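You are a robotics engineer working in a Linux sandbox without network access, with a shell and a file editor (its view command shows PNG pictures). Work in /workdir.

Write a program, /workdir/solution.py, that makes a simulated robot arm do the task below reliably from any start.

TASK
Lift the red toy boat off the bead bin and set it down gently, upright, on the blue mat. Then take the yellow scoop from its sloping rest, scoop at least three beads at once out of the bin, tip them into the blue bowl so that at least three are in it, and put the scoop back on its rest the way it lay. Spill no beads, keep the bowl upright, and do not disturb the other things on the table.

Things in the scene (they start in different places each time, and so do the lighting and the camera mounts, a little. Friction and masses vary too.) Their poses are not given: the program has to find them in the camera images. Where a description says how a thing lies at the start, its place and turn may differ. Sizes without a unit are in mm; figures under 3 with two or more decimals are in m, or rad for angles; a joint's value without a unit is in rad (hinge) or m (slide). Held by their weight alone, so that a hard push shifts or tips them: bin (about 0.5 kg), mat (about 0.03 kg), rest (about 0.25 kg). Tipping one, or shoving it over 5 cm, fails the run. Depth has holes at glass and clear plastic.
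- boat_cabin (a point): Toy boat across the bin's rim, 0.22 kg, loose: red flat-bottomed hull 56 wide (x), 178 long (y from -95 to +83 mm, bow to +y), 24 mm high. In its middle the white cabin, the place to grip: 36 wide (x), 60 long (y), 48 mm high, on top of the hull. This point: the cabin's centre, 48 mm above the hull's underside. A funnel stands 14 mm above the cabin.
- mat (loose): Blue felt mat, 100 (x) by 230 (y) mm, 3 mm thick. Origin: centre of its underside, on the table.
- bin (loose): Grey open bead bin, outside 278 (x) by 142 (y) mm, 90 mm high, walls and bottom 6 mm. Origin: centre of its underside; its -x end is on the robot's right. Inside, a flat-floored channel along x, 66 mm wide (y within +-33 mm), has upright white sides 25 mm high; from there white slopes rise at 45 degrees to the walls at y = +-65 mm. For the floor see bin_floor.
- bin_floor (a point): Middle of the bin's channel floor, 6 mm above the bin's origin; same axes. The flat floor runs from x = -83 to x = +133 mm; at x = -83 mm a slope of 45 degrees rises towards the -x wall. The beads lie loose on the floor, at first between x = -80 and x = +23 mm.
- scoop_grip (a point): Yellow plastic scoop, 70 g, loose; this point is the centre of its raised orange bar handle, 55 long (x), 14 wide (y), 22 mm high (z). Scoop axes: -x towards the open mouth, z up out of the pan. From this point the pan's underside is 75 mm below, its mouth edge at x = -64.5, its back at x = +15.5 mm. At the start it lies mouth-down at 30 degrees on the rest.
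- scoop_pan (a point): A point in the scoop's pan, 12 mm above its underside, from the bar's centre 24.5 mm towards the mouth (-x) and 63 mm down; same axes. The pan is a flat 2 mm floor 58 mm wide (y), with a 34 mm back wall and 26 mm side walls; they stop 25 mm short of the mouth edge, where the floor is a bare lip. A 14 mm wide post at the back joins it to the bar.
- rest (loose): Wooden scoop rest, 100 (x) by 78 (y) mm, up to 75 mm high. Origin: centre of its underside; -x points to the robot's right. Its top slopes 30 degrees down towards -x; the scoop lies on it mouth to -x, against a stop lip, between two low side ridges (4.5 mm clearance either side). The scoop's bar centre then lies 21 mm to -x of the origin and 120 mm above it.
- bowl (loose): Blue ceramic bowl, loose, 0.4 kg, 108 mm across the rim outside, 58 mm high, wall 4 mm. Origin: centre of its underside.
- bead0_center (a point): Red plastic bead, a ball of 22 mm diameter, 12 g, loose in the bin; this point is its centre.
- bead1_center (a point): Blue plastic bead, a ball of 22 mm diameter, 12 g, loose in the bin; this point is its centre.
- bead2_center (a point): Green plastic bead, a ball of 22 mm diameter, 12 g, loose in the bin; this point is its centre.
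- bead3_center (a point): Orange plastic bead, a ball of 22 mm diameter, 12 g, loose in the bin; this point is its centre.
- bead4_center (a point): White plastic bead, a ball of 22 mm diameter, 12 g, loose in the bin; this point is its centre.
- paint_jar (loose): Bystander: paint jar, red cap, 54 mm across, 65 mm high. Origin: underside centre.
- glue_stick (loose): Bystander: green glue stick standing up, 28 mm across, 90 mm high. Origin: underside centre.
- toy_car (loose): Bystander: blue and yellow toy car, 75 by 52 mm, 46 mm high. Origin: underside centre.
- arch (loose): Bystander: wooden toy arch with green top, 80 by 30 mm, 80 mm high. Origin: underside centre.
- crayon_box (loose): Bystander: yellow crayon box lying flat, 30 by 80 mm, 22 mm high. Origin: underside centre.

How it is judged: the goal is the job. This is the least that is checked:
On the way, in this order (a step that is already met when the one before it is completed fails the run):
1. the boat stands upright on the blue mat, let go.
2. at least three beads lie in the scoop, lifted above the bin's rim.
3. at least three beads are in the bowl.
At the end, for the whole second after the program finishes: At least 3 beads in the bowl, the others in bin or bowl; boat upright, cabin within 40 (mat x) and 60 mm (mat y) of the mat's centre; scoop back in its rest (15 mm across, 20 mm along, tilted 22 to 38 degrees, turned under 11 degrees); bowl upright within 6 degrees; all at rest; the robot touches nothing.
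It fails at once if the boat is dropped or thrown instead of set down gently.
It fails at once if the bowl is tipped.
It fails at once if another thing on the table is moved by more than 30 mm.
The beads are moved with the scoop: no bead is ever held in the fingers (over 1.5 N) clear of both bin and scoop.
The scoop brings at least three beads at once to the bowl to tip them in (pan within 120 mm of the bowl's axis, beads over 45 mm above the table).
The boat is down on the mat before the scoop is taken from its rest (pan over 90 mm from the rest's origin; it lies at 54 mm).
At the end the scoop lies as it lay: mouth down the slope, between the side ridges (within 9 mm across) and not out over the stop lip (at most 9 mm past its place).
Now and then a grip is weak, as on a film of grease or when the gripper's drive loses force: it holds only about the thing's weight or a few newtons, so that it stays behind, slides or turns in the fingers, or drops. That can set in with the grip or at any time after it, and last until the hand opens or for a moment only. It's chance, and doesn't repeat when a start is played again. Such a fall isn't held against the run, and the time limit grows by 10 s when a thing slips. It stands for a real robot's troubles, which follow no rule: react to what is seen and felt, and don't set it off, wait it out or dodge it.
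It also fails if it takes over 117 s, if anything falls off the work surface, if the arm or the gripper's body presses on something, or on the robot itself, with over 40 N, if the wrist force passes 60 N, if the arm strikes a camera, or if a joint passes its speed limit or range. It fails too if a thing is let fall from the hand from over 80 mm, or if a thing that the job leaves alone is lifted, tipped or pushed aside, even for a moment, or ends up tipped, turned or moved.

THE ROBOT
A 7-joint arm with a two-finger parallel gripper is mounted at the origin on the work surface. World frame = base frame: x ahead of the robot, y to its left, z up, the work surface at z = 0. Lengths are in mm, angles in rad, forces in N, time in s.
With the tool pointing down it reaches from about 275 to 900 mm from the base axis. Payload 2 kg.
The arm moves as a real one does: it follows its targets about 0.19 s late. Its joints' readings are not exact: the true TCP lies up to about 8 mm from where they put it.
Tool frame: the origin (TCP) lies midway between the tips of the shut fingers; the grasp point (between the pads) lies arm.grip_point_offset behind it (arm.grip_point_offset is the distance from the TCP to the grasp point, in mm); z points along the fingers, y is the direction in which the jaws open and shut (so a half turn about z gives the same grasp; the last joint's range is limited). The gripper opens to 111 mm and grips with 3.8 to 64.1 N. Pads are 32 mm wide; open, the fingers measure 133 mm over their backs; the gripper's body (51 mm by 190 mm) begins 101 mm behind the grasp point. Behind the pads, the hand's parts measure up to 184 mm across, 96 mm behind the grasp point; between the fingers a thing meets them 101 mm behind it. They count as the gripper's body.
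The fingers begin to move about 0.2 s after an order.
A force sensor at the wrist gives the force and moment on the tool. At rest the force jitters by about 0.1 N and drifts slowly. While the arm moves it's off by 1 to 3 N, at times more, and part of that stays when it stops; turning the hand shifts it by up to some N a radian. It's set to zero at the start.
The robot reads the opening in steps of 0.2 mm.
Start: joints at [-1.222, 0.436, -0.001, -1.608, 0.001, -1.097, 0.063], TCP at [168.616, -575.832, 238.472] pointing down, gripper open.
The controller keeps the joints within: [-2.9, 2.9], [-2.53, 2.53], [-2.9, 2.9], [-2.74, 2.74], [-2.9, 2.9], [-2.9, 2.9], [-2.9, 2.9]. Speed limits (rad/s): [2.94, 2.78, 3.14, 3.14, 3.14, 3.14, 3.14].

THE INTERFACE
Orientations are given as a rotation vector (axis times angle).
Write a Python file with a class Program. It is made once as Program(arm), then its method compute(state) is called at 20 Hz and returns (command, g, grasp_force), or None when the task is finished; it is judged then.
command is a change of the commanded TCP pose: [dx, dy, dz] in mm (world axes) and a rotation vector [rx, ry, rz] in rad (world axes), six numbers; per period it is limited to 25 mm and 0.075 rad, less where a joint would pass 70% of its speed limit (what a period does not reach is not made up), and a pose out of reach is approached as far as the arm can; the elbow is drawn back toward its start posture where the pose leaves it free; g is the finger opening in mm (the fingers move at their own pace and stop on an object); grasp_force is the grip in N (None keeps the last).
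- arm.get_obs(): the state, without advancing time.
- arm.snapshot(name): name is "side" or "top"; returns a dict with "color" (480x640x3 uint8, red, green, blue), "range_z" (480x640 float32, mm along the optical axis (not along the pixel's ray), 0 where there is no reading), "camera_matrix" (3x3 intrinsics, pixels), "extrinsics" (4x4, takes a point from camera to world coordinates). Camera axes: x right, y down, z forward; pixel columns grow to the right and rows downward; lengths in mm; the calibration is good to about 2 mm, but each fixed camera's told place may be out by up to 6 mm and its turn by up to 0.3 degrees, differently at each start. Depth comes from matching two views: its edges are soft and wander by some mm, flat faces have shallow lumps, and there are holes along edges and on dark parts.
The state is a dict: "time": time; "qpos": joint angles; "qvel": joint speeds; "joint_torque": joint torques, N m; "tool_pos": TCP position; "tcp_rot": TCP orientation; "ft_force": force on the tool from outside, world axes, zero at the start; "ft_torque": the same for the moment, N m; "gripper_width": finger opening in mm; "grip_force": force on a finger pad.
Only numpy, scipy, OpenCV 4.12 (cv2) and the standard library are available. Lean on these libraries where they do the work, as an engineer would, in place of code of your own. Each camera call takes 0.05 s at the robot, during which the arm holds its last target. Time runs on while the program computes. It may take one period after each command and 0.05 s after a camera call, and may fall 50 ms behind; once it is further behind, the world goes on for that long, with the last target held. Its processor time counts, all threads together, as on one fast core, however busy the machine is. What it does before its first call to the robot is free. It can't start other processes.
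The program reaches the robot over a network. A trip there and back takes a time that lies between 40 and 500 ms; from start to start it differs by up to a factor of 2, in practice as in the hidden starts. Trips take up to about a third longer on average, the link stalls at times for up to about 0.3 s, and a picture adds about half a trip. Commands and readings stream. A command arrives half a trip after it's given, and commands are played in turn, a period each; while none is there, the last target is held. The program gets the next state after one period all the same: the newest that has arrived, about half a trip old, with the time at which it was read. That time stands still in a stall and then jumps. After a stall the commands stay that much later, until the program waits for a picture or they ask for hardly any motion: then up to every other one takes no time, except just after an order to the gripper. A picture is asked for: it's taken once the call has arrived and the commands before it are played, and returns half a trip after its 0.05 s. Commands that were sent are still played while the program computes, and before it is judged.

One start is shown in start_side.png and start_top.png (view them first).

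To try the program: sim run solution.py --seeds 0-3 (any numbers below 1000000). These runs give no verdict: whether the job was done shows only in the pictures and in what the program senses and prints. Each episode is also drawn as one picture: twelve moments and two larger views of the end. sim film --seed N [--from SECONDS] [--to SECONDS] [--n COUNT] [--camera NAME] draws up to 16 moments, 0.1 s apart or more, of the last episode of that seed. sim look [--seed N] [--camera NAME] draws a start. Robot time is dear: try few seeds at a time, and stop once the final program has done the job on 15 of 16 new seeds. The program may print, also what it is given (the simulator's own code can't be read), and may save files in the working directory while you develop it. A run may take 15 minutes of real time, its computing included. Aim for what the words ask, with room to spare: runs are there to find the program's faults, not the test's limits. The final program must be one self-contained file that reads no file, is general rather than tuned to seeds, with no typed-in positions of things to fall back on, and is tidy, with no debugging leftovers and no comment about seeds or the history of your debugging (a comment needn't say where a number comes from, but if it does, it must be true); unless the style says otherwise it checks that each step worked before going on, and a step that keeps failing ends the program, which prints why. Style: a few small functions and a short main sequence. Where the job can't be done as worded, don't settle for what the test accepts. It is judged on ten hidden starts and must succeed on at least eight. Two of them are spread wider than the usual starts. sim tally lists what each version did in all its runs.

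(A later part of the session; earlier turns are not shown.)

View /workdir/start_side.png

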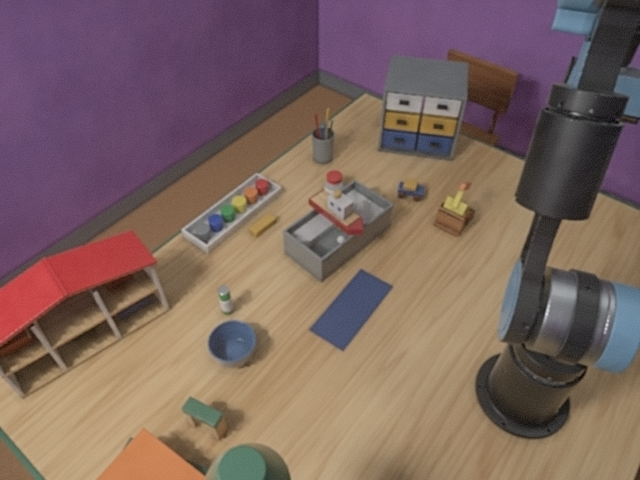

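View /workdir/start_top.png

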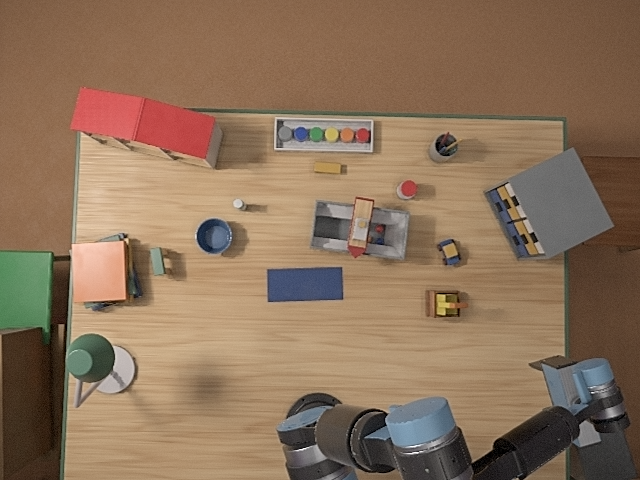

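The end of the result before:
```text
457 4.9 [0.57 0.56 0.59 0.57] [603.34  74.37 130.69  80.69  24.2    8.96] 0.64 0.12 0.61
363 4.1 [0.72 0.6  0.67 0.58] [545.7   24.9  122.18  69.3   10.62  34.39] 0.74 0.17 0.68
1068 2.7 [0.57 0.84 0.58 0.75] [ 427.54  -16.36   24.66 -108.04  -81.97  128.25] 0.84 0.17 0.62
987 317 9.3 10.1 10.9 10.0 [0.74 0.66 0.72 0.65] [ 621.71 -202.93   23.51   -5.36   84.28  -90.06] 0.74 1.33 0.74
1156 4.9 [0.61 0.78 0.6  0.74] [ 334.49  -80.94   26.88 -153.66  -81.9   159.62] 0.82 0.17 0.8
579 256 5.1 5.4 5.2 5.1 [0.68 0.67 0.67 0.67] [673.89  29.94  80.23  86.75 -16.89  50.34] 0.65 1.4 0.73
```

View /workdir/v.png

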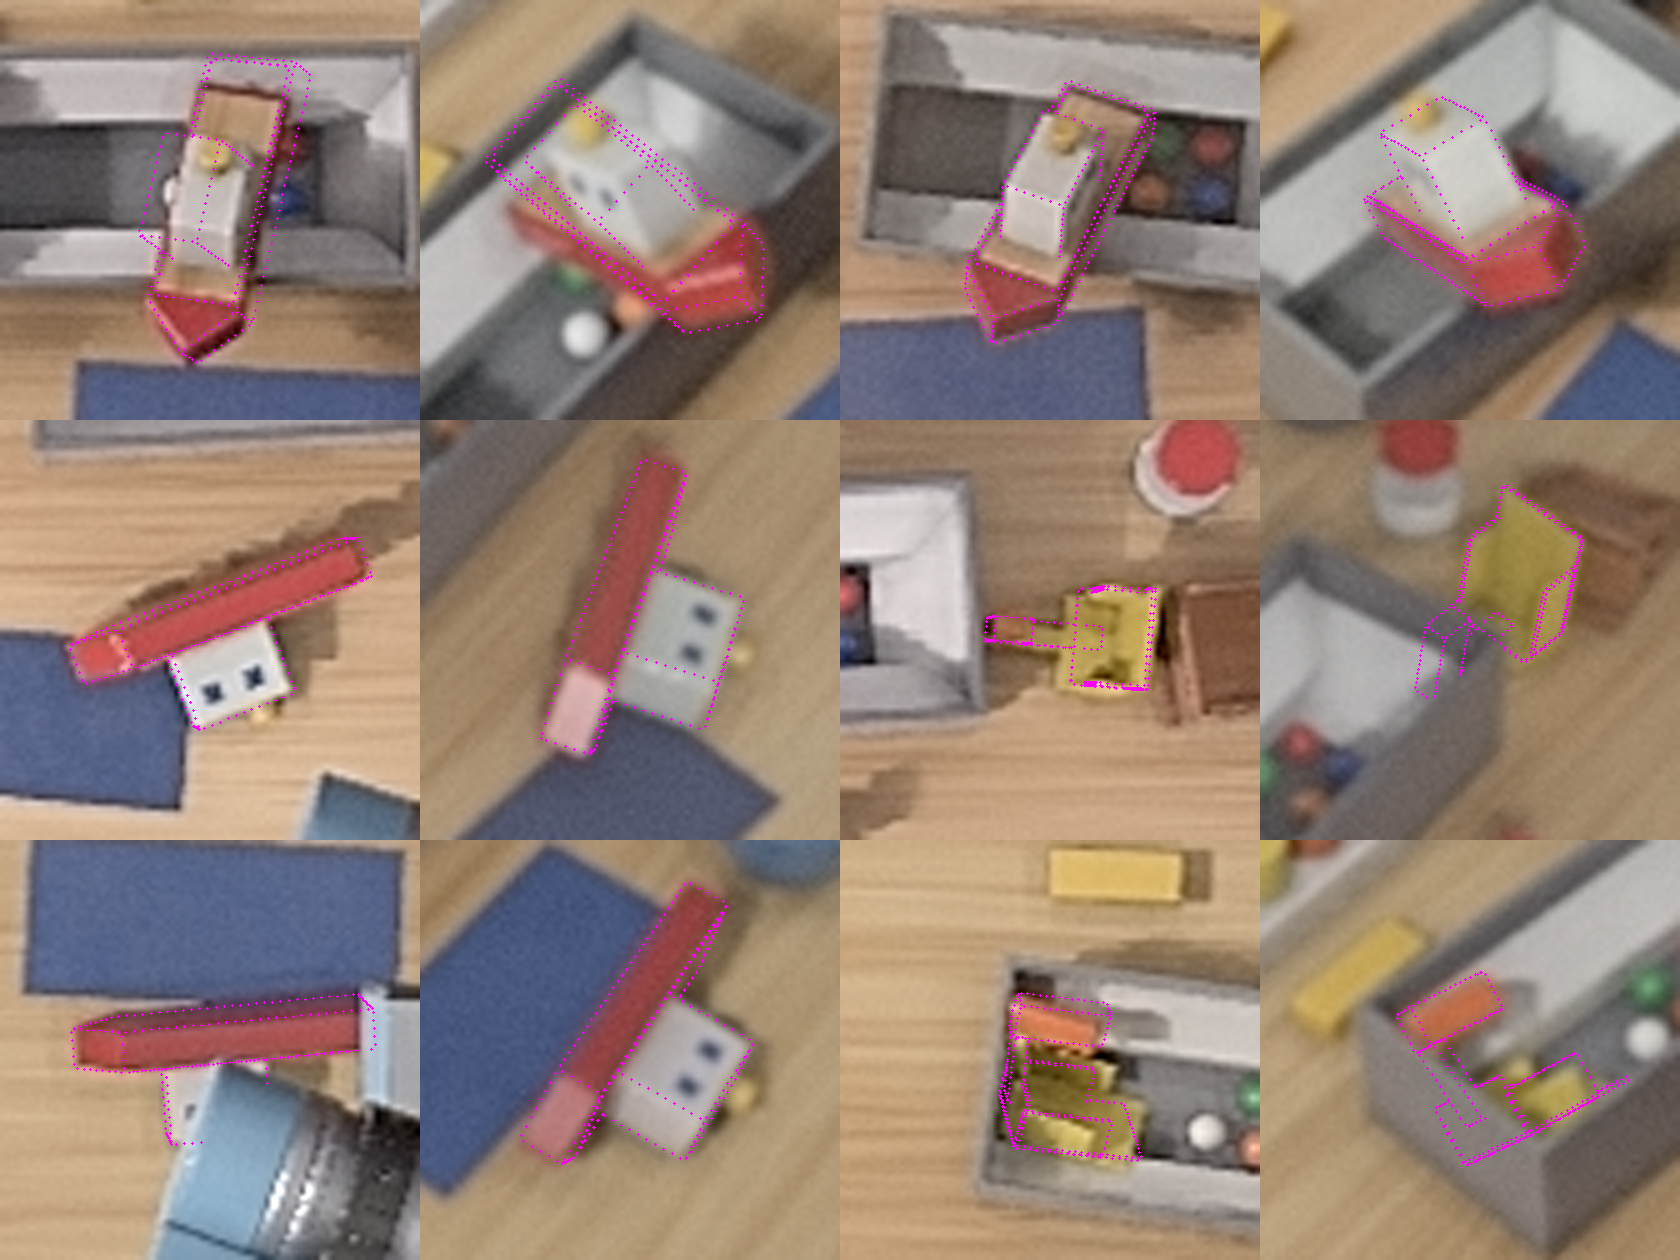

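```bash
cd /workdir; cp solution.py old_solution.py; cat > solution.py <<'E'
"""Set the boat on the mat, scoop beads from the bin into the bowl, and put the scoop back.

Things, and the hand itself, are found by fitting their shapes to both cameras' pictures; the last millimetres
are found by touch. Poses are 4x4 matrices. Lengths are in mm and angles in degrees.
"""
from itertools import product

import cv2
import numpy as np
from numpy.linalg import inv, norm
from scipy.ndimage import uniform_filter1d
from scipy.optimize import differential_evolution, least_squares
from scipy.spatial import ConvexHull, KDTree
from scipy.spatial.transform import Rotation

PERIOD = .05
TIME_LIMIT = 117
TRIES = 3
UP = np.array([0, 0, 1.])
TRAVEL_HEIGHT = 112  # the underside of a carried thing clears the bin and the bystanders

# Colours are ranges of (log red/green, log blue/green) relative to the table, which cancels light and shade.
GREY = (-.25, .1), (-.04, .31)
BLUE = (-2, .33), (-.14, 2)
GLAZE = (-2, .27), (-.12, 2)
YELLOW = (-.4, -3), (.07, -.17)
ORANGE = (.15, -2), (1, 0)
RED = (.22, -.1), (3, .6)
WOOD = (-.08, -.12), (.15, .1)


class Failed(Exception):
    """A step did not work."""


def require(ok, why):
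    if not ok:
        raise Failed(why)


# ---------------------------------------------------------------- geometry

def pose(x=0, y=0, z=0, yaw=0, pitch=0, roll=0):
    """One pose, or a stack of them if given arrays."""
    v = np.stack(np.broadcast_arrays(x, y, z, yaw, pitch, roll), -1).astype(float)
    T = np.tile(np.eye(4), v.shape[:-1] + (1, 1))
    T[..., :3, :3] = Rotation.from_euler("ZYX", v[..., 3:], degrees=True).as_matrix()
    T[..., :3, 3] = v[..., :3]
    return T


def coords(T):
    return np.r_[T[:3, 3], Rotation.from_matrix(T[:3, :3]).as_euler("ZYX", degrees=True)]


def apply(T, points):
    return np.asarray(points) @ T[:3, :3].T + T[:3, 3]


def at_height(T, z):
    return pose(z=z - T[2, 3]) @ T


def tilt(T):
    return np.degrees(np.arccos(np.clip(T[2, 2], -1, 1)))


def bearing(T):
    return np.degrees(np.arctan2(T[1, 3], T[0, 3]))


def grid(x, y, z):
    """All combinations of the coordinates; two values of each give the corners of a box."""
    return np.array(np.meshgrid(x, y, z), float).reshape(3, -1).T


def prism(profile, axis, ends):
    return np.vstack([np.insert(np.array(profile, float), axis, end, axis=1) for end in ends])


def minimise(cost, bounds, rounds, **options):
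    return differential_evolution(cost, bounds, maxiter=rounds, tol=1e-3, polish=False, vectorized=True,
                                  updating="deferred", **options)


# ---------------------------------------------------------------- cameras

class View:
    """One camera's picture as world points, colours and edges. `fix` corrects the camera's told pose."""

    def __init__(self, shot, fix=np.eye(4)):
        self.K, self.T, self.depth = shot["camera_matrix"], fix @ shot["extrinsics"], shot["range_z"]
        self.blockers = []  # (model, pose) of known things that may be in the way
        v, u = np.indices(self.depth.shape, np.float32)
        rays = cv2.transform(np.dstack([u, v]), self.T[:3, :3] @ inv(self.K))
        self.xyz = rays * np.where(self.depth > 0, self.depth, np.nan)[..., None] + np.float32(self.T[:3, 3])
        x, y, self.z = np.moveaxis(self.xyz, 2, 0)
        self.in_reach = (x > 150) & (x < 850) & (abs(y) < 600)
        self.table = self.in_reach & (abs(self.z) < 20)
        log = np.log(np.float32(shot["color"]) + 8)
        log -= np.median(log[self.table][::20], axis=0)
        self.light, self.tint = log[..., 1], log[..., ::2] - log[..., 1:2]
        smooth = cv2.GaussianBlur(np.dstack([2 * np.exp(self.light / 2), 1.5 * self.tint]), (0, 0), .7)
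        gx, gy = (cv2.Scharr(smooth, -1, *d, scale=1 / 32) for d in ((1, 0), (0, 1)))
        self.structure = np.dstack([cv2.transform(g, np.ones((1, 3))) for g in (gx * gx, gx * gy, gy * gy)])

    def project(self, points, T=np.eye(4)):
        """Column, row and depth of points given in the frame (or stack of frames) T."""
        P = np.float32(self.K @ (inv(self.T) @ T)[..., :3, :])
        u, v, z = np.moveaxis(P[..., :3] @ np.float32(points).T + P[..., 3:], -2, 0)
        return u / z, v / z, z

    def read(self, image, points, frames):
        return cv2.remap(image, *self.project(points, frames)[:2], cv2.INTER_LINEAR)

    def sees(self, points, T, *blockers):
        """Which of the points, given in frame T, are not behind something."""
        u, v, z = self.project(points, T)
        depth = self.depth[np.clip(np.int32(v + .5), 0, 479), np.clip(np.int32(u + .5), 0, 639)]
        seen = (depth == 0) | (depth > z - 90)
        for model, at in (*self.blockers, *blockers):
            seen &= ~model.hides(apply(inv(at) @ T, points), apply(inv(at), self.T[:3, 3]))
        return seen

    def like(self, colour):
        return cv2.inRange(self.tint, *colour) > 0

    def blobs(self, mask, count, opening=1, gap=1):
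        """World points of the mask's largest patches."""
        mask = cv2.morphologyEx(np.uint8(mask & self.in_reach), cv2.MORPH_OPEN, np.ones((opening, opening)))
        labels = cv2.connectedComponents(cv2.dilate(mask, np.ones((gap, gap))))[1] * mask
        sizes = np.bincount(labels[mask > 0], minlength=1)
        return [self.xyz[labels == i] for i in np.argsort(-sizes)[:count] if sizes[i] > 20]


def level(shot):
    """The camera correction that puts the table at z = 0."""
    view = View(shot)
    points, eye = view.xyz[view.table][::10], pose(*view.T[:3, 3])

    def fix(v):
        return eye @ pose(z=v[0], pitch=v[1], roll=v[2]) @ inv(eye)
    return fix(least_squares(lambda v: apply(fix(v), points)[:, 2], np.zeros(3), loss="cauchy", f_scale=6).x)


def calibrate(shots):
    """Corrections for both cameras: level them, then align the side camera to the top one by the table's grain."""
    fixes = [level(shot) for shot in shots]
    views, shape = list(map(View, shots, fixes)), (360, 200)

    def on_table(cells):
        return np.pad(cells, ((0, 0), (0, 1))) * 3 + (200, -540, 1.5)

    def rectify(view, image):
        u, v, _ = view.project(on_table(np.indices(shape)[::-1].reshape(2, -1).T))
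        return cv2.remap(image, u.reshape(shape), v.reshape(shape), cv2.INTER_LINEAR)

    def grain(blur):
        maps = [rectify(view, view.light) for view in views]
        return [cv2.GaussianBlur(m, (0, 0), blur) - cv2.GaussianBlur(m, (0, 0), 2.5 * blur) for m in maps]
    bare = [rectify(view, 1 - cv2.medianBlur(np.uint8(view.z > 12), 5)) for view in views]
    mask, warp = cv2.erode(bare[0] & bare[1], np.ones((11, 11))), np.eye(3, dtype=np.float32)
    stop = cv2.TERM_CRITERIA_COUNT | cv2.TERM_CRITERIA_EPS, 20, 1e-4
    warp[:2] = cv2.findTransformECC(*grain(4), warp[:2].copy(), cv2.MOTION_TRANSLATION, stop, mask, 1)[1]
    match, warp = cv2.findTransformECC(*grain(1.2), warp, cv2.MOTION_HOMOGRAPHY, stop, mask, 1)
    require(match > .6, "the two cameras' pictures of the table do not match")
    cells = np.float32(np.argwhere(mask)[::100, ::-1])
    pixels = np.column_stack(views[1].project(on_table(cv2.perspectiveTransform(cells[None], warp)[0]))[:2])
    _, turn, shift = cv2.solvePnP(on_table(cells), pixels, views[1].K, None)
    world_to_side = pose(*shift[:, 0])
    world_to_side[:3, :3] = cv2.Rodrigues(turn)[0]
    return fixes[0], inv(shots[1]["extrinsics"] @ world_to_side)


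# ---------------------------------------------------------------- shapes

class Model:
    """A shape made of convex parts, each (colour or None, corners), sampled along its edges and over its faces."""

    def __init__(self, name, step, *parts):
        self.name, self.parts = name, [(colour, ConvexHull(corners)) for colour, corners in parts]
        edges, self.faces, rng = [], {}, np.random.default_rng(0)
        for colour, hull in self.parts:
            for (i, k), j in np.ndenumerate(hull.neighbors):
                if i < j and hull.equations[i, :3] @ hull.equations[j, :3] < .8:
                    a, b = hull.points[np.delete(hull.simplices[i], k)]
                    count = round(norm(b - a) / step)
                    edges += [(a + (b - a) * (n + .5) / count, (b - a) / norm(b - a)) for n in range(count)]
            for a, b, c in hull.points[hull.simplices] if colour else ():
                count = rng.poisson(norm(np.cross(b - a, c - a)) / (2 * step) ** 2)
                self.faces.setdefault(colour, []).extend(rng.dirichlet([1, 1, 1], count) @ [a, b, c])
        self.edges, self.tangents = np.swapaxes(edges, 0, 1)

    def distance(self, points, colour=None):
        """Roughly how far points lie outside the shape, or outside its parts of one colour."""
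        return np.min([(points @ hull.equations[:, :3].T + hull.equations[:, 3]).max(-1)
                       for own, hull in self.parts if colour in (None, own)], axis=0)

    def hides(self, points, eye):
        hidden = False
        for _, hull in self.parts:
            normals, offsets = hull.equations[:, :3].T, hull.equations[:, 3]
            rate = (eye - points) @ normals
            crossing = -(points @ normals + offsets + .2) / rate
            hidden |= np.where(rate > 0, crossing, 1).min(1) > np.where(rate < 0, crossing, 0).max(1)
        return hidden

    def scorer(self, views, guess):
        """A function that rates poses near the guess by the contrast across the edges and the faces' colours."""
        lines, patches = [], []
        for view in views:
            if (seen := view.sees(self.edges, guess, (self, guess))).any():
                points = self.edges[seen]
                du, dv, _ = np.subtract(view.project(points + self.tangents[seen], guess), view.project(points, guess))
                across = np.array([dv * dv, -2 * du * dv, du * du]) / (du * du + dv * dv + 1e-9)
                lines.append((view, points, across))
            for colour, points in self.faces.items():
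                if (seen := view.sees(points, guess, (self, guess))).any():
                    patches.append((view, np.array(points)[seen], cv2.blur(np.float32(view.like(colour)), (3, 3))))
        require(lines, f"the {self.name} is hidden from both cameras")

        def score(poses):
            contrast = np.hstack([abs(np.einsum("nmk,km->nm", view.read(view.structure, points, poses), across)) ** .5
                                  for view, points, across in lines])
            colours = np.hstack([view.read(mask, points, poses) for view, points, mask in patches] or [0 * contrast])
            return (contrast / (contrast + .1)).mean(1) + .3 * colours.mean(1)
        return score

    def fit(self, views, guess, **spans):
        """The best pose, and its score, within the spans about the guess (along the shape's own axes)."""
        for shrink in (1, .25):
            score = self.scorer(views, guess)
            best = minimise(lambda v: -score(guess @ pose(**dict(zip(spans, v)))),
                            [(-s * shrink, s * shrink) for s in spans.values()], 25, x0=np.zeros(len(spans)), rng=0)
            guess = guess @ pose(**dict(zip(spans, best.x)))
        return guess, -best.fun

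    def find(self, views, guesses, **spans):
        fits = [self.fit(views, guess, **spans) for guess in guesses]
        found, score = max(fits, key=lambda fit: fit[1], default=(None, 0))
        require(score > .6, f"the {self.name} is not to be found")
        return found


SIDES = -1, 1
LIP = pose(-64.5, 0, -75)  # middle of the scoop's mouth edge, from its bar
ON_REST = pose(-21, 0, 120, pitch=-30)
SCOOP_PARTS = [(YELLOW, grid((-64.5, 15.5), (-29, 29), (-75, -73))),
               (YELLOW, grid((13.5, 15.5), (-29, 29), (-75, -41))),
               *[(YELLOW, grid((-39.5, 15.5), (27 * s, 29 * s), (-75, -49))) for s in SIDES],
               (YELLOW, prism([(12, -57), (20, -57), (26, -11), (18, -11)], 1, (-7, 7))),
               (ORANGE, grid((-27.5, 27.5), (-7, 7), (-11, 11)))]
SCOOP = Model("scoop", 4, *SCOOP_PARTS)
REST = Model("rest with the scoop", 5, *[(colour, apply(ON_REST, corners)) for colour, corners in SCOOP_PARTS],
             (None, prism([(-50, 0), (50, 0), (50, 66), (45, 71.5), (-50, 16.7)], 1, (-39, 39))))
BOAT = Model("boat", 5, (RED, prism([(-28, -95), (28, -95), (28, 55), (0, 83), (-28, 55)], 2, (-48, -24))),
             (WOOD, grid((-25, 25), (-92, 52), (-24, -23.5))), (GREY, grid((-18, 18), (-30, 30), (-24, 24))))
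BIN = Model("bin", 10, (GREY, grid((-133, 133), (-33, 33), (0, 6))),
            *[(None, prism([(-139, 71 * s), (139, 71 * s), (133, 65 * s), (-133, 65 * s)], 2, (0, 90))) for s in SIDES],
            *[(None, prism([(139 * s, -71), (139 * s, 71), (133 * s, 65), (133 * s, -65)], 2, (0, 90))) for s in SIDES],
            *[(None, prism([(33 * s, 6), (33 * s, 31), (65 * s, 63), (65 * s, 6)], 0, (-133, 133))) for s in SIDES],
            (None, prism([(-83, 6), (-133, 56), (-133, 6)], 1, (-65, 65))))
BOWL = Model("bowl", 7, (GLAZE, [(r * np.cos(a), r * np.sin(a), z) for r, z in ((54, 58), (36, 0))
                                 for a in np.radians(range(0, 360, 10))]))
HAND_BODY = grid((-25, 25), range(-95, 96, 19), (105, 160, 210))

# Where beads are looked for, in each vessel's own frame.
IN_BIN = grid(range(-80, 125, 2), range(-22, 23, 2), 17)
IN_PAN = grid(range(-54, 9, 2), range(-22, 23, 2), (-62, -54))
IN_BOWL = grid(range(-34, 35, 2), range(-34, 35, 2), 15)

# Grips as (pose of the hand on the thing, finger opening there), the preferred ones first.
BOAT_GRIPS = [(pose(yaw=yaw, pitch=lean) @ pose(z=abs(lean) / 8 - 1), 36 if yaw % 180 else 60)
              for lean in (0, 25, -25, 50, -50) for yaw in (-90, 90, 0, 180)]
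SCOOP_GRIPS = [(pose(x=-2, z=-1, pitch=lean) @ pose(yaw=180), 14) for lean in (0, 15, 30, -15)]


def hand_model(width):
    """The hand in its own frame: origin at the grasp point, z towards the wrist, y along the jaws."""
    fingers = [grid((-15.5, 15.5), (s * width / 2, s * (width / 2 + 10)), (-11.5, 96)) for s in SIDES]
    body = [grid((-25.5, 25.5), (-95, 95), (112, 209)), grid((-25.5, 25.5), (-90, 90), (117, 209))]
    return Model("hand", 6, *[(None, corners) for corners in body + fingers])


# ---------------------------------------------------------------- the scene

def outline(points, z, heading):
    """The pose of the rectangle around the points, x along its length and within 90 degrees of the heading."""
    (x, y), (w, h), angle = cv2.minAreaRect(points[:, :2].copy())
    return pose(x, y, z, heading + (angle + 90 * (w < h) - heading + 90) % 180 - 90)


def find_mat(top):
    blobs = top.blobs(top.like(BLUE) & (top.z < 18), 1, opening=5)
    require(blobs, "the mat is not to be found")
    return outline(blobs[0], 3, 90)


def find_bowl(views):
    blobs = [b for v in views for b in v.blobs(v.like(GLAZE) & (v.z > 15) & (v.z < 75), 3, opening=3)]
    return BOWL.find(views, [pose(*cv2.minEnclosingCircle(b[:, :2].copy())[0]) for b in blobs], x=35, y=35)


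def find_rest(views):
    top = views[0]
    blobs = top.blobs(top.like(YELLOW) & (top.z > 35) & (top.z < 115), 3, gap=7)
    return REST.find(views, [pose(*np.median(b[:, :2], axis=0), 0, 90) for b in blobs], x=30, y=20, yaw=25)


def find_boat_on_bin(views):
    top = views[0]
    blobs = top.blobs((top.z > 103) & (top.z < 180), 2, opening=5)
    guesses = [outline(b, 138, 0) @ pose(yaw=90 * s) @ pose(y=6) for b in blobs for s in SIDES]
    return BOAT.find(views, guesses, x=12, y=15, yaw=8)


def find_bin(views, last_seen):
    top = views[0]
    blobs = top.blobs(top.like(GREY) & (top.z > 25) & (top.z < 105), 1, opening=3)
    return BIN.find(views, [at_height(last_seen, 0), *[outline(b, 0, 90) for b in blobs]], x=30, y=20, z=3, yaw=10)


def bead_masks(view):
    red, blue = np.moveaxis(view.tint, 2, 0)
    glow = view.light - cv2.GaussianBlur(view.light, (0, 0), 4)
    return {"red": (red > .27) & (blue > -.05),
            "orange": (red > .06) & (red < .3) & (abs(blue) < .14) & (glow > .05),
            "green": (red < -.19) & (blue < .1),
            "blue": (blue > .4) & (red + blue > .2),
            "white": view.like(GREY) & (glow > .17)}


def find_beads(views, spots, T, *blockers):
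    """Colour and place of the beads that show at the spots, which are given in frame T."""
    found = {}
    for view in views:
        points = spots[view.sees(spots, T, *blockers)]
        for name, mask in bead_masks(view).items() if len(points) else ():
            size, share = (5, .57) if name == "white" else (3, .7)  # a glint is white too, but small
            hits = view.read(cv2.blur(np.float32(mask), (size, size)), points, T[None])[0] > share
            if hits.any():
                found.setdefault(name, np.median(points[hits], axis=0))
    return found


class Scene:
    """Where things are, and how much room there is above them."""

    def __init__(self, views):
        self.first_views, top = views, views[0]
        self.mat, self.bowl, self.boat = find_mat(top), find_bowl(views), find_boat_on_bin(views)
        self.scoop = self.home = find_rest(views) @ ON_REST
        self.bin, self.in_bin, self.in_bowl = pose(*self.boat[:2, 3], 0, 90), {}, {}
        heights = cv2.medianBlur(np.nan_to_num(top.z), 5)
        points = top.xyz[(abs(top.z - heights) < 15) & (heights > 15) & (heights < 430)]
        self.obstacles = points[BOAT.distance(apply(inv(self.boat), points)) > 25]
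        self.obstacle_tree = KDTree(self.obstacles[:, :2])

    def headroom(self, points, margin):
        """The least height of the points above whatever stands within the margin of them."""
        below = self.obstacle_tree.query_ball_point(points[:, :2], margin)
        return min(z - (np.sort(self.obstacles[i, 2])[-5] if len(i) > 5 else 0) for z, i in zip(points[:, 2], below))

    def hand_fits(self, hand, width):
        fingers = apply(hand, grid((-16, 16), [s * (width / 2 + 27) for s in SIDES], range(-12, 90, 6)))
        return (tilt(hand) < 58 and abs(coords(hand)[3] - bearing(hand)) < 155 and fingers[:, 2].min() > 4
                and BIN.distance(apply(inv(self.bin), fingers)).min() > 2
                and self.headroom(apply(hand, HAND_BODY), 15) > 5)

    def fresh_points(self, views, colour):
        """Points of a colour that are neither table nor bin and were not there at the start."""
        clouds = []
        for now, first in zip(views, self.first_views):
            stale = cv2.dilate(np.uint8(first.like(colour)), np.ones((3, 3))) & ~(abs(now.z - first.z) > 15)
            clouds.append(now.xyz[now.like(colour) & now.in_reach & (now.z > 10) & (now.z < 190) & (stale == 0)])
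        points = np.vstack(clouds)
        return points[BIN.distance(apply(inv(self.bin), points)) > 7]

    def search(self, model, views):
        """Rough poses of a thing that has fallen, any way up."""
        clouds = {colour: self.fresh_points(views, colour) for colour in model.faces}
        main = next(iter(clouds.values()))
        if len(main) < 50:
            return []
        centre = np.median(main, axis=0)
        clouds = {colour: p[norm(p - centre, axis=1) < 120] for colour, p in clouds.items()}
        clouds = {colour: p[::len(p) // 50 + 1] for colour, p in clouds.items() if len(p) > 20}

        def cost(v):
            T = pose(*v)
            misses = [model.distance((p - T[:, None, :3, 3]) @ T[:, :3, :3], colour) for colour, p in clouds.items()]
            return sum(np.minimum(abs(miss), 15).mean(1) * weight for miss, weight in zip(misses, (1, .5, .5)))
        bounds = [*zip(centre - 80, centre + 80), (-180, 180), (-180, 180), (-90, 90)]
        return [pose(*minimise(cost, bounds, 60, rng=n).x) for n in range(3)] if clouds else []

    def locate(self, model, views, expected):
        spans = dict(x=15, y=15, z=12, yaw=12, pitch=15, roll=12)
        found, score = model.fit(views, expected, **spans)
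        return found if score > .74 else model.find(views, [found, *self.search(model, views)], **spans)

    def update_beads(self, views):
        self.bin = find_bin(views, self.bin)
        self.in_bin = find_beads(views[:1], IN_BIN, self.bin, (BIN, self.bin))
        self.in_bowl = find_beads(views[:1], IN_BOWL, self.bowl)

    def boat_on_mat(self, views):
        self.boat = self.locate(BOAT, views, self.boat)
        along, across, height = coords(inv(self.mat) @ self.boat)[:3]
        return abs(along) < 25 and abs(across) < 20 and abs(height - 48) < 12 and tilt(self.boat) < 12

    def scoop_at_home(self):
        along, across, height, *turns = coords(inv(self.home) @ self.scoop)
        return -7 < along < 12 and abs(across) < 6.5 and abs(height) < 7 and max(np.abs(turns)) < 8

    def beads_served(self, views):
        self.scoop = self.locate(SCOOP, views, self.home)
        return len(self.in_bowl) >= 3 and self.scoop_at_home()


# ---------------------------------------------------------------- the robot

class Robot:
    """Moves the hand, or the thing it holds, in the cameras' frame. Methods that take time yield commands."""

    def __init__(self, arm):
        self.arm, self.state, self.camera_fixes = arm, arm.get_obs(), None
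        self.tcp = pose(z=-arm.grip_point_offset, roll=180)
        self.goal = self.measured()  # the hand's commanded pose, as the joints have it
        self.error = np.zeros(3)  # from there to where the cameras see the hand
        self.held, self.holding = np.eye(4), False  # from the hand to the frame that is steered
        self.opening, self.force = self.state["gripper_width"], None

    def measured(self):
        T = pose(*self.state["tool_pos"])
        T[:3, :3] = Rotation.from_rotvec(self.state["tcp_rot"]).as_matrix()
        return T @ inv(self.tcp)

    def hand(self):
        return pose(*self.error) @ self.goal

    def where(self):
        return self.hand() @ self.held

    def command(self, target):
        if self.holding and self.state["gripper_width"] < 6:
            self.holding = False
            raise Failed("it slipped out of the fingers")
        old, self.goal = self.goal @ self.tcp, pose(*-self.error) @ target @ inv(self.held)
        new = self.goal @ self.tcp
        turn = Rotation.from_matrix(new[:3, :3] @ old[:3, :3].T).as_rotvec()
        return np.r_[new[:3, 3] - old[:3, 3], turn], self.opening, self.force

    def wait(self, seconds):
        """Hold still; returns the mean force."""
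        forces = []
        for _ in range(round(seconds / PERIOD)):
            yield self.command(self.where())
            forces.append(self.state["ft_force"])
        return np.mean(forces, axis=0)

    def move(self, *targets, speed=350, turn=70, ramp=.4):
        """Go through the targets with blended corners. The hand's yaw never wraps, which keeps the wrist in range."""
        twist = pose(0, 0, 0, *coords(self.held)[3:])
        points = np.array([coords(T @ inv(twist)) for T in (self.where(), *targets)])
        legs = [np.linspace(a, b, int(max(norm((b - a)[:3]) / speed, norm((b - a)[3:]) / turn) / PERIOD) + 2)[1:]
                for a, b in zip(points, points[1:])]
        n = round(ramp / PERIOD / 2)
        path = uniform_filter1d(np.vstack([points[[0] * n], *legs, points[[-1] * n]]), 2 * n + 1, 0, mode="nearest")
        for target in pose(*path.T):
            yield self.command(target @ twist)

    def settle(self):
        """Wait for the arm to arrive, making up any motion the controller left out; returns the force there."""
        target = self.where()
        for _ in range(2):
            for _ in range(60):
                yield from self.wait(PERIOD)
                miss = coords(inv(self.goal) @ self.measured())
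                if norm(miss[:3]) < 2.5 and norm(miss[3:]) < .7:
                    return (yield from self.wait(.2))
            self.goal = self.measured()
            yield from self.move(target, speed=100, turn=30)
        raise Failed("the arm cannot reach the pose")

    def touch(self, direction, reach, speed):
        """Creep until something resists; returns the pose at which it did, or None."""
        free = yield from self.settle()
        start, origin = self.where(), self.state["tool_pos"]
        if -free @ direction > 3.5:
            return start
        for time in np.arange(0, reach / speed + .7, PERIOD):
            yield self.command(pose(*direction * min(time * speed, reach)) @ start)
            if (free - self.state["ft_force"]) @ direction > 1.5:
                return pose(*direction * ((self.state["tool_pos"] - origin) @ direction)) @ start
        return None

    def fingers(self, opening):
        """Order an opening and wait until the fingers have moved and stopped."""
        self.opening, start = opening, self.state["gripper_width"]
        for _ in range(20):
            before = self.state
            yield from self.wait(.1)
            width = self.state["gripper_width"]
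            stopped = abs(width - before["gripper_width"]) < .5 and self.state["time"] > before["time"]
            if stopped and abs(width - start) > 3:
                return

    def release(self):
        self.held, self.holding = np.eye(4), False
        yield from self.fingers(max(self.state["gripper_width"] + 32, 50))
        yield from self.move(self.where() @ pose(z=50), speed=200)

    def pictures(self):
        shots = [self.arm.snapshot(name) for name in ("top", "side")]
        self.camera_fixes = self.camera_fixes or calibrate(shots)
        return list(map(View, shots, self.camera_fixes))

    def look(self):
        """Take pictures and measure in them where the hand really is."""
        yield from self.settle()
        views, model = self.pictures(), hand_model(self.state["gripper_width"])
        hand, _ = model.fit(views, self.hand(), x=14, y=14, z=14)
        self.error = (hand - self.goal)[:3, 3]
        for view in views:
            view.blockers.append((model, hand))
        return views

    def slipped(self, views, model, steered=np.eye(4), **spans):
        """Whether the held thing clearly lies otherwise in the fingers than believed; if so, adopt what is seen."""
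        believed = self.where() @ inv(steered)
        seen, score = model.fit(views, believed, **spans)
        if score < model.scorer(views, believed)(believed[None])[0] + .08:
            return False
        print(f"The {model.name} has moved in the fingers.")
        self.held = inv(self.hand()) @ seen @ steered
        return True


# ---------------------------------------------------------------- the job

def pick(robot, scene, thing, grips, goals, force):
    """Take the first grip that suits both where the thing lies and one of the goals; returns that goal."""
    choice = next(((grip, width, goal) for (grip, width), goal in product(grips, goals)
                   if all(scene.hand_fits(T @ grip, width) for T in (thing, goal))), None)
    require(choice, "there is no safe grip on it as it lies")
    grip, width, goal = choice
    robot.opening, robot.force = width + 34, force
    over = thing @ grip @ pose(z=60)
    yield from robot.move(at_height(over, max(over[2, 3], 215)), over)
    yield from robot.look()
    yield from robot.move(thing @ grip, speed=120)
    yield from robot.wait(.25)
    yield from robot.fingers(0)
    require(abs(robot.state["gripper_width"] - width) < 4, "the fingers missed their hold")
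    robot.held, robot.holding = inv(grip), True
    return goal


def set_down(robot, place, normal, gap, speed):
    yield from robot.move(pose(*normal * gap) @ place, speed=60)
    contact = yield from robot.touch(-normal, gap + 7, speed)
    if contact is not None:
        yield robot.command(contact)
    yield from robot.release()


def survey(robot, scene):
    """Take the hand out of the cameras' way and see where the bin and the beads are."""
    aside = pose(320, 150 * np.sign(scene.home[1, 3]), 320, -90)
    rise = pose(z=max(230 - robot.hand()[2, 3], 0))
    yield from robot.move(rise @ robot.where(), aside @ robot.held, speed=400)
    yield from robot.settle()
    views = robot.pictures()
    scene.update_beads(views)
    return views


def boat_slipped(robot):
    return robot.slipped((yield from robot.look()), BOAT, x=4, y=12, z=26, roll=20)


def ferry_boat(robot, scene):
    start, berths = scene.boat, [scene.mat @ pose(z=48, yaw=90 * s) for s in SIDES]
    berth = yield from pick(robot, scene, start, BOAT_GRIPS, berths, force=16)
    keel = apply(start, BOAT.edges)[:, 2].min()
    yield from robot.move(pose(z=22) @ start, speed=80)
    if (yield from boat_slipped(robot)):
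        yield from set_down(robot, start, UP, gap=3, speed=6)
        return
    height = TRAVEL_HEIGHT + max(start[2, 3] - keel, 48)
    yield from robot.move(at_height(start, height), at_height(berth, height), pose(z=28) @ berth, speed=180)
    scene.boat = berth
    yield from boat_slipped(robot)
    yield from set_down(robot, berth, UP, gap=8, speed=6)


def show_scoop(robot, lip, **pace):
    """Bring the scoop's lip to a pose and look at it; returns the views and whether the scoop has slipped."""
    yield from robot.move(lip, **pace)
    views = yield from robot.look()
    return views, robot.slipped(views, SCOOP, LIP, x=10, z=10, pitch=45)


def landing(scene):
    """How far along the channel the tilted scoop can come down without meeting a bead, as far back as possible."""
    beads = [place[0] for place in scene.in_bin.values()]
    free = [x for x in range(50, -40, -2) if not any(-46 < x - bead < 17 for bead in beads)]
    require(free and sum(bead < free[0] for bead in beads) >= 3, "the scoop cannot get behind three beads")
    return free[0]


def lower_into_bin(robot, scene):
    """Bring the lip down behind the beads; returns the frame of the channel's floor as felt."""
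    floor, x = scene.bin @ pose(z=6), landing(scene)
    over = floor @ pose(x, 0, TRAVEL_HEIGHT - 6, pitch=-30)
    yield from robot.move(at_height(robot.where(), max(robot.where()[2, 3], TRAVEL_HEIGHT)), speed=150)
    if (yield from show_scoop(robot, over))[1]:
        require(not (yield from show_scoop(robot, over))[1], "the scoop keeps turning in the fingers")
    yield from robot.move(pose(z=-10) @ over, floor @ pose(x, 0, 35, pitch=-30), speed=130)
    yield from robot.move(floor @ pose(x, 0, 5, pitch=-30), speed=50)
    contact = yield from robot.touch(-UP, 12, 3.5)
    require(contact is not None, "the scoop did not meet the bin's floor")
    return at_height(floor, contact[2, 3])


def sweep(robot, floor):
    """Drive the beads against the end slope, then run the lip up it so that they roll back into the pan."""
    def lip(x, z, pitch):
        return floor @ pose(x, 0, z, pitch=pitch)
    x = coords(inv(floor) @ robot.where())[0]
    yield from robot.move(lip(x, 2.5, -30), speed=20, ramp=.1)
    yield from robot.move(lip(min(x - 15, 0), 2.5, -30), lip(-58, 2.5, -16), lip(-79, 1.7, -12), speed=55, turn=22)
    yield from robot.touch(-floor[:3, 0], 12, 3)
    foot = coords(inv(floor) @ robot.where())[0] + 1
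    yield from robot.move(lip(foot - 6, 7.7, 0), lip(foot - 36, 37.7, 18), speed=35, turn=25, ramp=.2)
    # Rock sideways while still in the bin, so that no bead stays balanced on the end of a side wall.
    clear = lip(-85, 78, 28)
    yield from robot.move(clear, clear @ pose(roll=10), clear @ pose(roll=-10), clear, speed=100, turn=22, ramp=.3)


def fill_scoop(robot, scene):
    """Scoop until at least three beads are seen in the pan above the bin's rim."""
    for _ in range(2):
        floor = yield from lower_into_bin(robot, scene)
        yield from sweep(robot, floor)
        views, slipped = yield from show_scoop(robot, floor @ pose(-85, 0, 142, pitch=28), speed=130)
        scoop = robot.where() @ inv(LIP)
        beads = find_beads(views, IN_PAN, scoop, (SCOOP, scoop))
        print(f"Beads in the scoop: {len(beads)}.")
        if len(beads) >= 3:
            return
        yield from robot.move(floor @ pose(-85, 0, 60, pitch=15), speed=130)
        yield from robot.move(floor @ pose(-85, 0, 32), floor @ pose(-85, 0, 27, pitch=-20), speed=60, turn=25)
        require(not slipped, "the scoop turned in the fingers while scooping")
        yield from survey(robot, scene)
    raise Failed("too few beads stay in the scoop")


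def pouring_frame(robot, scene):
    """A frame at the bowl, turned (and if need be raised) so that scoop and hand clear their neighbours."""
    def shortfall(T):
        hands = [T @ pose(z=z, pitch=pitch) @ inv(robot.held) for z, pitch in ((80, 22), (50, -33))]
        return -min(0, scene.headroom(apply(T, grid((58, 70, 82), (-29, -10, 10, 29), 63)), 10),
                    *(scene.headroom(apply(hand, HAND_BODY), 30) for hand in hands))
    heading = 90 + max(bearing(scene.bowl), 0) / 2
    best = min((scene.bowl @ pose(yaw=heading + turn) for turn in (0, 20, -20, 40, 60)), key=shortfall)
    return pose(z=min(shortfall(best), 30)) @ best


def pour(robot, scene):
    bowl = pouring_frame(robot, scene)
    yield from show_scoop(robot, bowl @ pose(-6, 0, TRAVEL_HEIGHT + 30, pitch=22), speed=220, turn=50)
    yield from robot.move(bowl @ pose(-6, 0, 105, pitch=20), bowl @ pose(-6, 0, 80, pitch=10), speed=100, turn=35)
    yield from robot.move(bowl @ pose(-3, 0, 66), bowl @ pose(0, 0, 56, pitch=-15), bowl @ pose(0, 0, 50, pitch=-33),
                          speed=30, turn=20)
    yield from robot.wait(.5)


def put_back(robot, scene):
    place = scene.home @ LIP @ pose(x=4)
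    height = max(robot.where()[2, 3], TRAVEL_HEIGHT)
    yield from robot.move(at_height(robot.where(), height), at_height(place, height))
    yield from show_scoop(robot, place @ pose(z=45))
    # A scoop that has turned in the fingers is set down on its heel or lip, and lies down when let go.
    turn = coords(inv(place) @ robot.where())[4]
    pivot = pose(x=80 * (turn > 0))
    robot.force = 15  # lets the bar slide in the fingers before the push on the rest grows large
    yield from set_down(robot, place @ pivot @ pose(pitch=turn) @ inv(pivot), place[:3, 2], gap=4, speed=3.5)


def serve_beads(robot, scene):
    yield from pick(robot, scene, scene.scoop, SCOOP_GRIPS, [scene.home], force=45)
    robot.held = as_gripped = robot.held @ LIP
    try:
        if not scene.scoop_at_home():
            yield from survey(robot, scene)
        if len(scene.in_bowl) < 3:
            yield from fill_scoop(robot, scene)
            yield from pour(robot, scene)
    except Failed as why:
        require(robot.holding, why)
        print(f"Putting the scoop back for a new grip: {why}.")
        robot.held = as_gripped
    yield from put_back(robot, scene)


def repeat(step, done, robot, scene):
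    """Do a step until the cameras show that it has worked."""
    for _ in range(TRIES):
        try:
            yield from step(robot, scene)
        except Failed as why:
            require(not robot.holding, why)
            print(f"{step.__name__}: {why}.")
            if robot.opening == 0:
                yield from robot.release()
        require(robot.state["time"] < TIME_LIMIT - 8, "there is no time left to check the result")
        if done((yield from survey(robot, scene))):
            return
    raise Failed(f"{step.__name__} did not work in {TRIES} tries")


def job(robot):
    scene = Scene(robot.pictures())
    yield from repeat(ferry_boat, scene.boat_on_mat, robot, scene)
    print("The boat is on the mat.")
    yield from repeat(serve_beads, scene.beads_served, robot, scene)
    print(f"Done: the scoop is on its rest; beads seen: {len(scene.in_bowl)} in the bowl, {len(scene.in_bin)} in the bin.")


class Program:
    def __init__(self, arm):
        self.robot = Robot(arm)
        self.commands = job(self.robot)

    def compute(self, state):
        self.robot.state = state
        try:
            return next(self.commands, None)
        except Failed as why:
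            print(f"Stopped: {why}.")
            return None
E
python3 - <<'E'
s=open('/workdir/hook.py').read()
s=s.replace("_P = Program","""_P = Program
_R = []
def _log(*a): print(f"{_R[0].state['time']:.1f}", *[x if isinstance(x, str) or x is None else np.round(coords(x) if np.shape(x) == (4, 4) else np.float64(x), 2) for x in a])
_fit = Model.fit
def _f(self, views, guess, **sp):
    T, sc = _fit(self, views, guess, **sp)
    if self.name == 'hand': _log('hand', (T - _R[0].goal)[:3, 3], sc)
    elif self.name in ('scoop', 'boat') and _R[0].state['time'] > 1: _log(self.name, inv(guess) @ T, sc, sc - self.scorer(views, guess)(guess[None])[0])
    return T, sc
Model.fit = _f
_find = Model.find
def _g(self, *a, **k):
    T = _find(self, *a, **k); _log('found', self.name, T); return T
Model.find = _g
_touch = Robot.touch
def _t(self, d, reach, speed):
    s = self.where(); c = yield from _touch(self, d, reach, speed)
    _log('touch after', None if c is None else (c - s)[:3, 3] @ d, 'of', reach); return c
Robot.touch = _t
_fb = find_beads
def find_beads(*a):
    r = _fb(*a); print('   beads', {k: int(v[0]) for k, v in r.items()}); return r
_pf = pouring_frame
def pouring_frame(*a):
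    r = _pf(*a); _log('pour', r); return r""").replace("        self.tag =","        _R.append(self.robot); self.tag =")
open('/workdir/hook.py','w').write(s)
s=open('/workdir/u.py').read()
s=s.replace("m.visible(m.edges,v,t)[:,:3]","m.edges[v.sees(m.edges,t,(m,t))]")
open('/workdir/u.py','w').write(s)
E
cat > t5.py <<'E'
from u import *
import solution as S,time
from solution import *
ims=[]
for t in (20293,20301,20290,20295):
    r=load(t);sh,V=r['looks'][-1];sc=Scene(r['looks'][0][1]);sc.update_beads(V);print(coords(sc.bin))
    for m,e,G,goals in ((BOAT,sc.boat,BOAT_GRIPS,[sc.mat @ pose(z=48, yaw=90 * s) for s in SIDES]),(SCOOP,sc.home,SCOOP_GRIPS,[sc.home])):
        t0=time.process_time();T=sc.locate(m,V,e)
        ch=next(((coords(T@g).round(),w,coords(go@g).round()) for (g,w),go in product(G,goals) if all(sc.hand_fits(X@g,w) for X in (T,go))),None)
        print(t,m.name,coords(T),m.scorer(V,T)(T[None]),round(time.process_time()-t0,2),ch)
        ims+=[show(s,v,m,T,42,5,(0,0,-25)) for s,v in zip(sh,V)]
cv2.imwrite('v.png',grid(ims,4)) if 0 else cv2.imwrite('v.png',__import__('u').grid(ims,4))
for d in D:
    shots=[d['top0'],d['side0']];t=time.process_time();V=list(map(S.View,shots,S.calibrate(shots)));sc=S.Scene(V);t=time.process_time()-t
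    class R: held=inv(SCOOP_GRIPS[0][0])@LIP
    print(round(t,2),[sc.hand_fits(sc.home@g,w) for g,w in SCOOP_GRIPS],sc.hand_fits(sc.boat@BOAT_GRIPS[0][0],36),sc.hand_fits(sc.mat@pose(z=48,yaw=-90)@BOAT_GRIPS[0][0],36),coords(pouring_frame(R,sc))[:4],round(bearing(sc.bowl)),coords(sc.locate(SCOOP,V,sc.home)@inv(sc.home))[3:])
E
OMP_NUM_THREADS=1 OPENBLAS_NUM_THREADS=1 python3 t5.py
```

View /workdir/v.png

```text
[628.17  84.59   1.24  90.81   0.     0.  ]
20293 boat [602.5   65.8  129.07  80.02   3.84  24.41] [0.8] 1.77 (array([602.,  66., 128., -12.,  24.,  -4.]), 36, array([463.,  41.,  50., -92.,   0.,   0.]))
20293 scoop [544.29 283.07 120.65  98.95 -32.47   0.05] [0.85] 0.24 (array([544., 282., 119., -81.,  32.,  -0.]), 14, array([544., 283., 118., -82.,  30.,  -0.]))
[565.26 -10.78  -0.74  82.85   0.     0.  ]
20301 boat [545.93  24.68 121.84  69.03  10.2   34.36] [0.74] 1.83 (array([545.,  25., 121., -28.,  34., -12.]), 36, array([424.,  84.,  50., -88.,   0.,   0.]))
20301 scoop [506.6  273.55 119.21  96.39 -31.9   -0.41] [0.77] 0.22 (array([507., 272., 117., -84.,  32.,   0.]), 14, array([506., 273., 118., -84.,  30.,  -0.]))
[629.73 -40.07   2.21  92.32   0.     0.  ]
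20290 boat [ 427.43  -16.21   25.63 -108.15  -82.37  128.46] [0.84] 1.9 None
20290 scoop [ 621.53 -202.78   24.77   -5.35   83.79  -90.2 ] [0.75] 1.95 None
[622.51 -65.53   3.57  83.17   0.     0.  ]
20295 boat [ 334.45  -81.32   26.17 -154.77  -82.25  160.18] [0.82] 1.67 (array([331., -82.,  30.,   3., -47.,   4.]), 60, array([442., -81.,  54.,  -2.,  50.,  -0.]))
20295 scoop [673.12  28.26  81.09  84.95 -16.61  50.58] [0.64] 1.7 None
1.04 [np.True_, np.True_, np.True_, np.True_] True True [ 449.91 -292.15    0.     90.  ] -33 [-0.22 -1.72  2.07]
1.39 [np.True_, np.True_, np.True_, np.True_] True True [455.1  365.81   0.   109.4 ] 39 [-1.46 -0.89  1.64]
1.04 [np.True_, np.True_, np.True_, np.True_] True True [ 604.99 -222.58    0.     90.  ] -20 [0.53 0.43 2.59]
0.95 [np.True_, np.True_, np.True_, np.True_] True True [466.69 367.44   0.   109.11] 38 [0.71 0.16 2.43]
1.04 [np.True_, np.True_, np.True_, np.True_] True True [581.27 196.39   0.    99.33] 19 [-0.72  0.09  1.52]
0.95 [np.True_, np.True_, np.True_, np.True_] True True [ 475.51 -390.69    0.     90.  ] -39 [-0.55  0.25  1.86]
1.05 [np.True_, np.True_, np.True_, np.True_] True True [ 548.59 -267.13    0.     90.  ] -26 [-1.41  0.03  1.66]
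1.4 [np.True_, np.True_, np.True_, np.True_] True True [539.21 410.32   0.   108.63] 37 [-0.54 -0.42  1.05]
1.44 [np.True_, np.True_, np.True_, np.True_] True True [400.96 208.41   0.   103.73] 27 [-0.2  -0.62  2.08]
0.92 [np.True_, np.True_, np.True_, np.True_] True True [ 469.27 -311.19    0.     90.  ] -34 [-0.55  0.68  2.29]
1.06 [np.True_, np.True_, np.True_, np.True_] True True [400.71 251.61   0.   106.06] 32 [-0.32 -0.09  3.05]
1.14 [np.True_, np.True_, np.True_, np.False_] True True [473.69 340.42   0.   107.85] 36 [-1.21 -0.95  2.23]
1.11 [np.True_, np.True_, np.True_, np.True_] True True [ 454.72 -373.36    0.     90.  ] -39 [-1.38 -0.31  1.68]
1.05 [np.True_, np.True_, np.True_, np.True_] True True [ 517.45 -362.48    0.     90.  ] -35 [-0.55 -0.15  2.31]
1.36 [np.True_, np.True_, np.True_, np.True_] True True [475.56 270.37   0.   104.81] 30 [-0.29 -0.15  1.54]
1.1 [np.True_, np.True_, np.True_, np.True_] True True [442.64 305.91   0.   107.32] 35 [-0.25  0.61  2.76]
```

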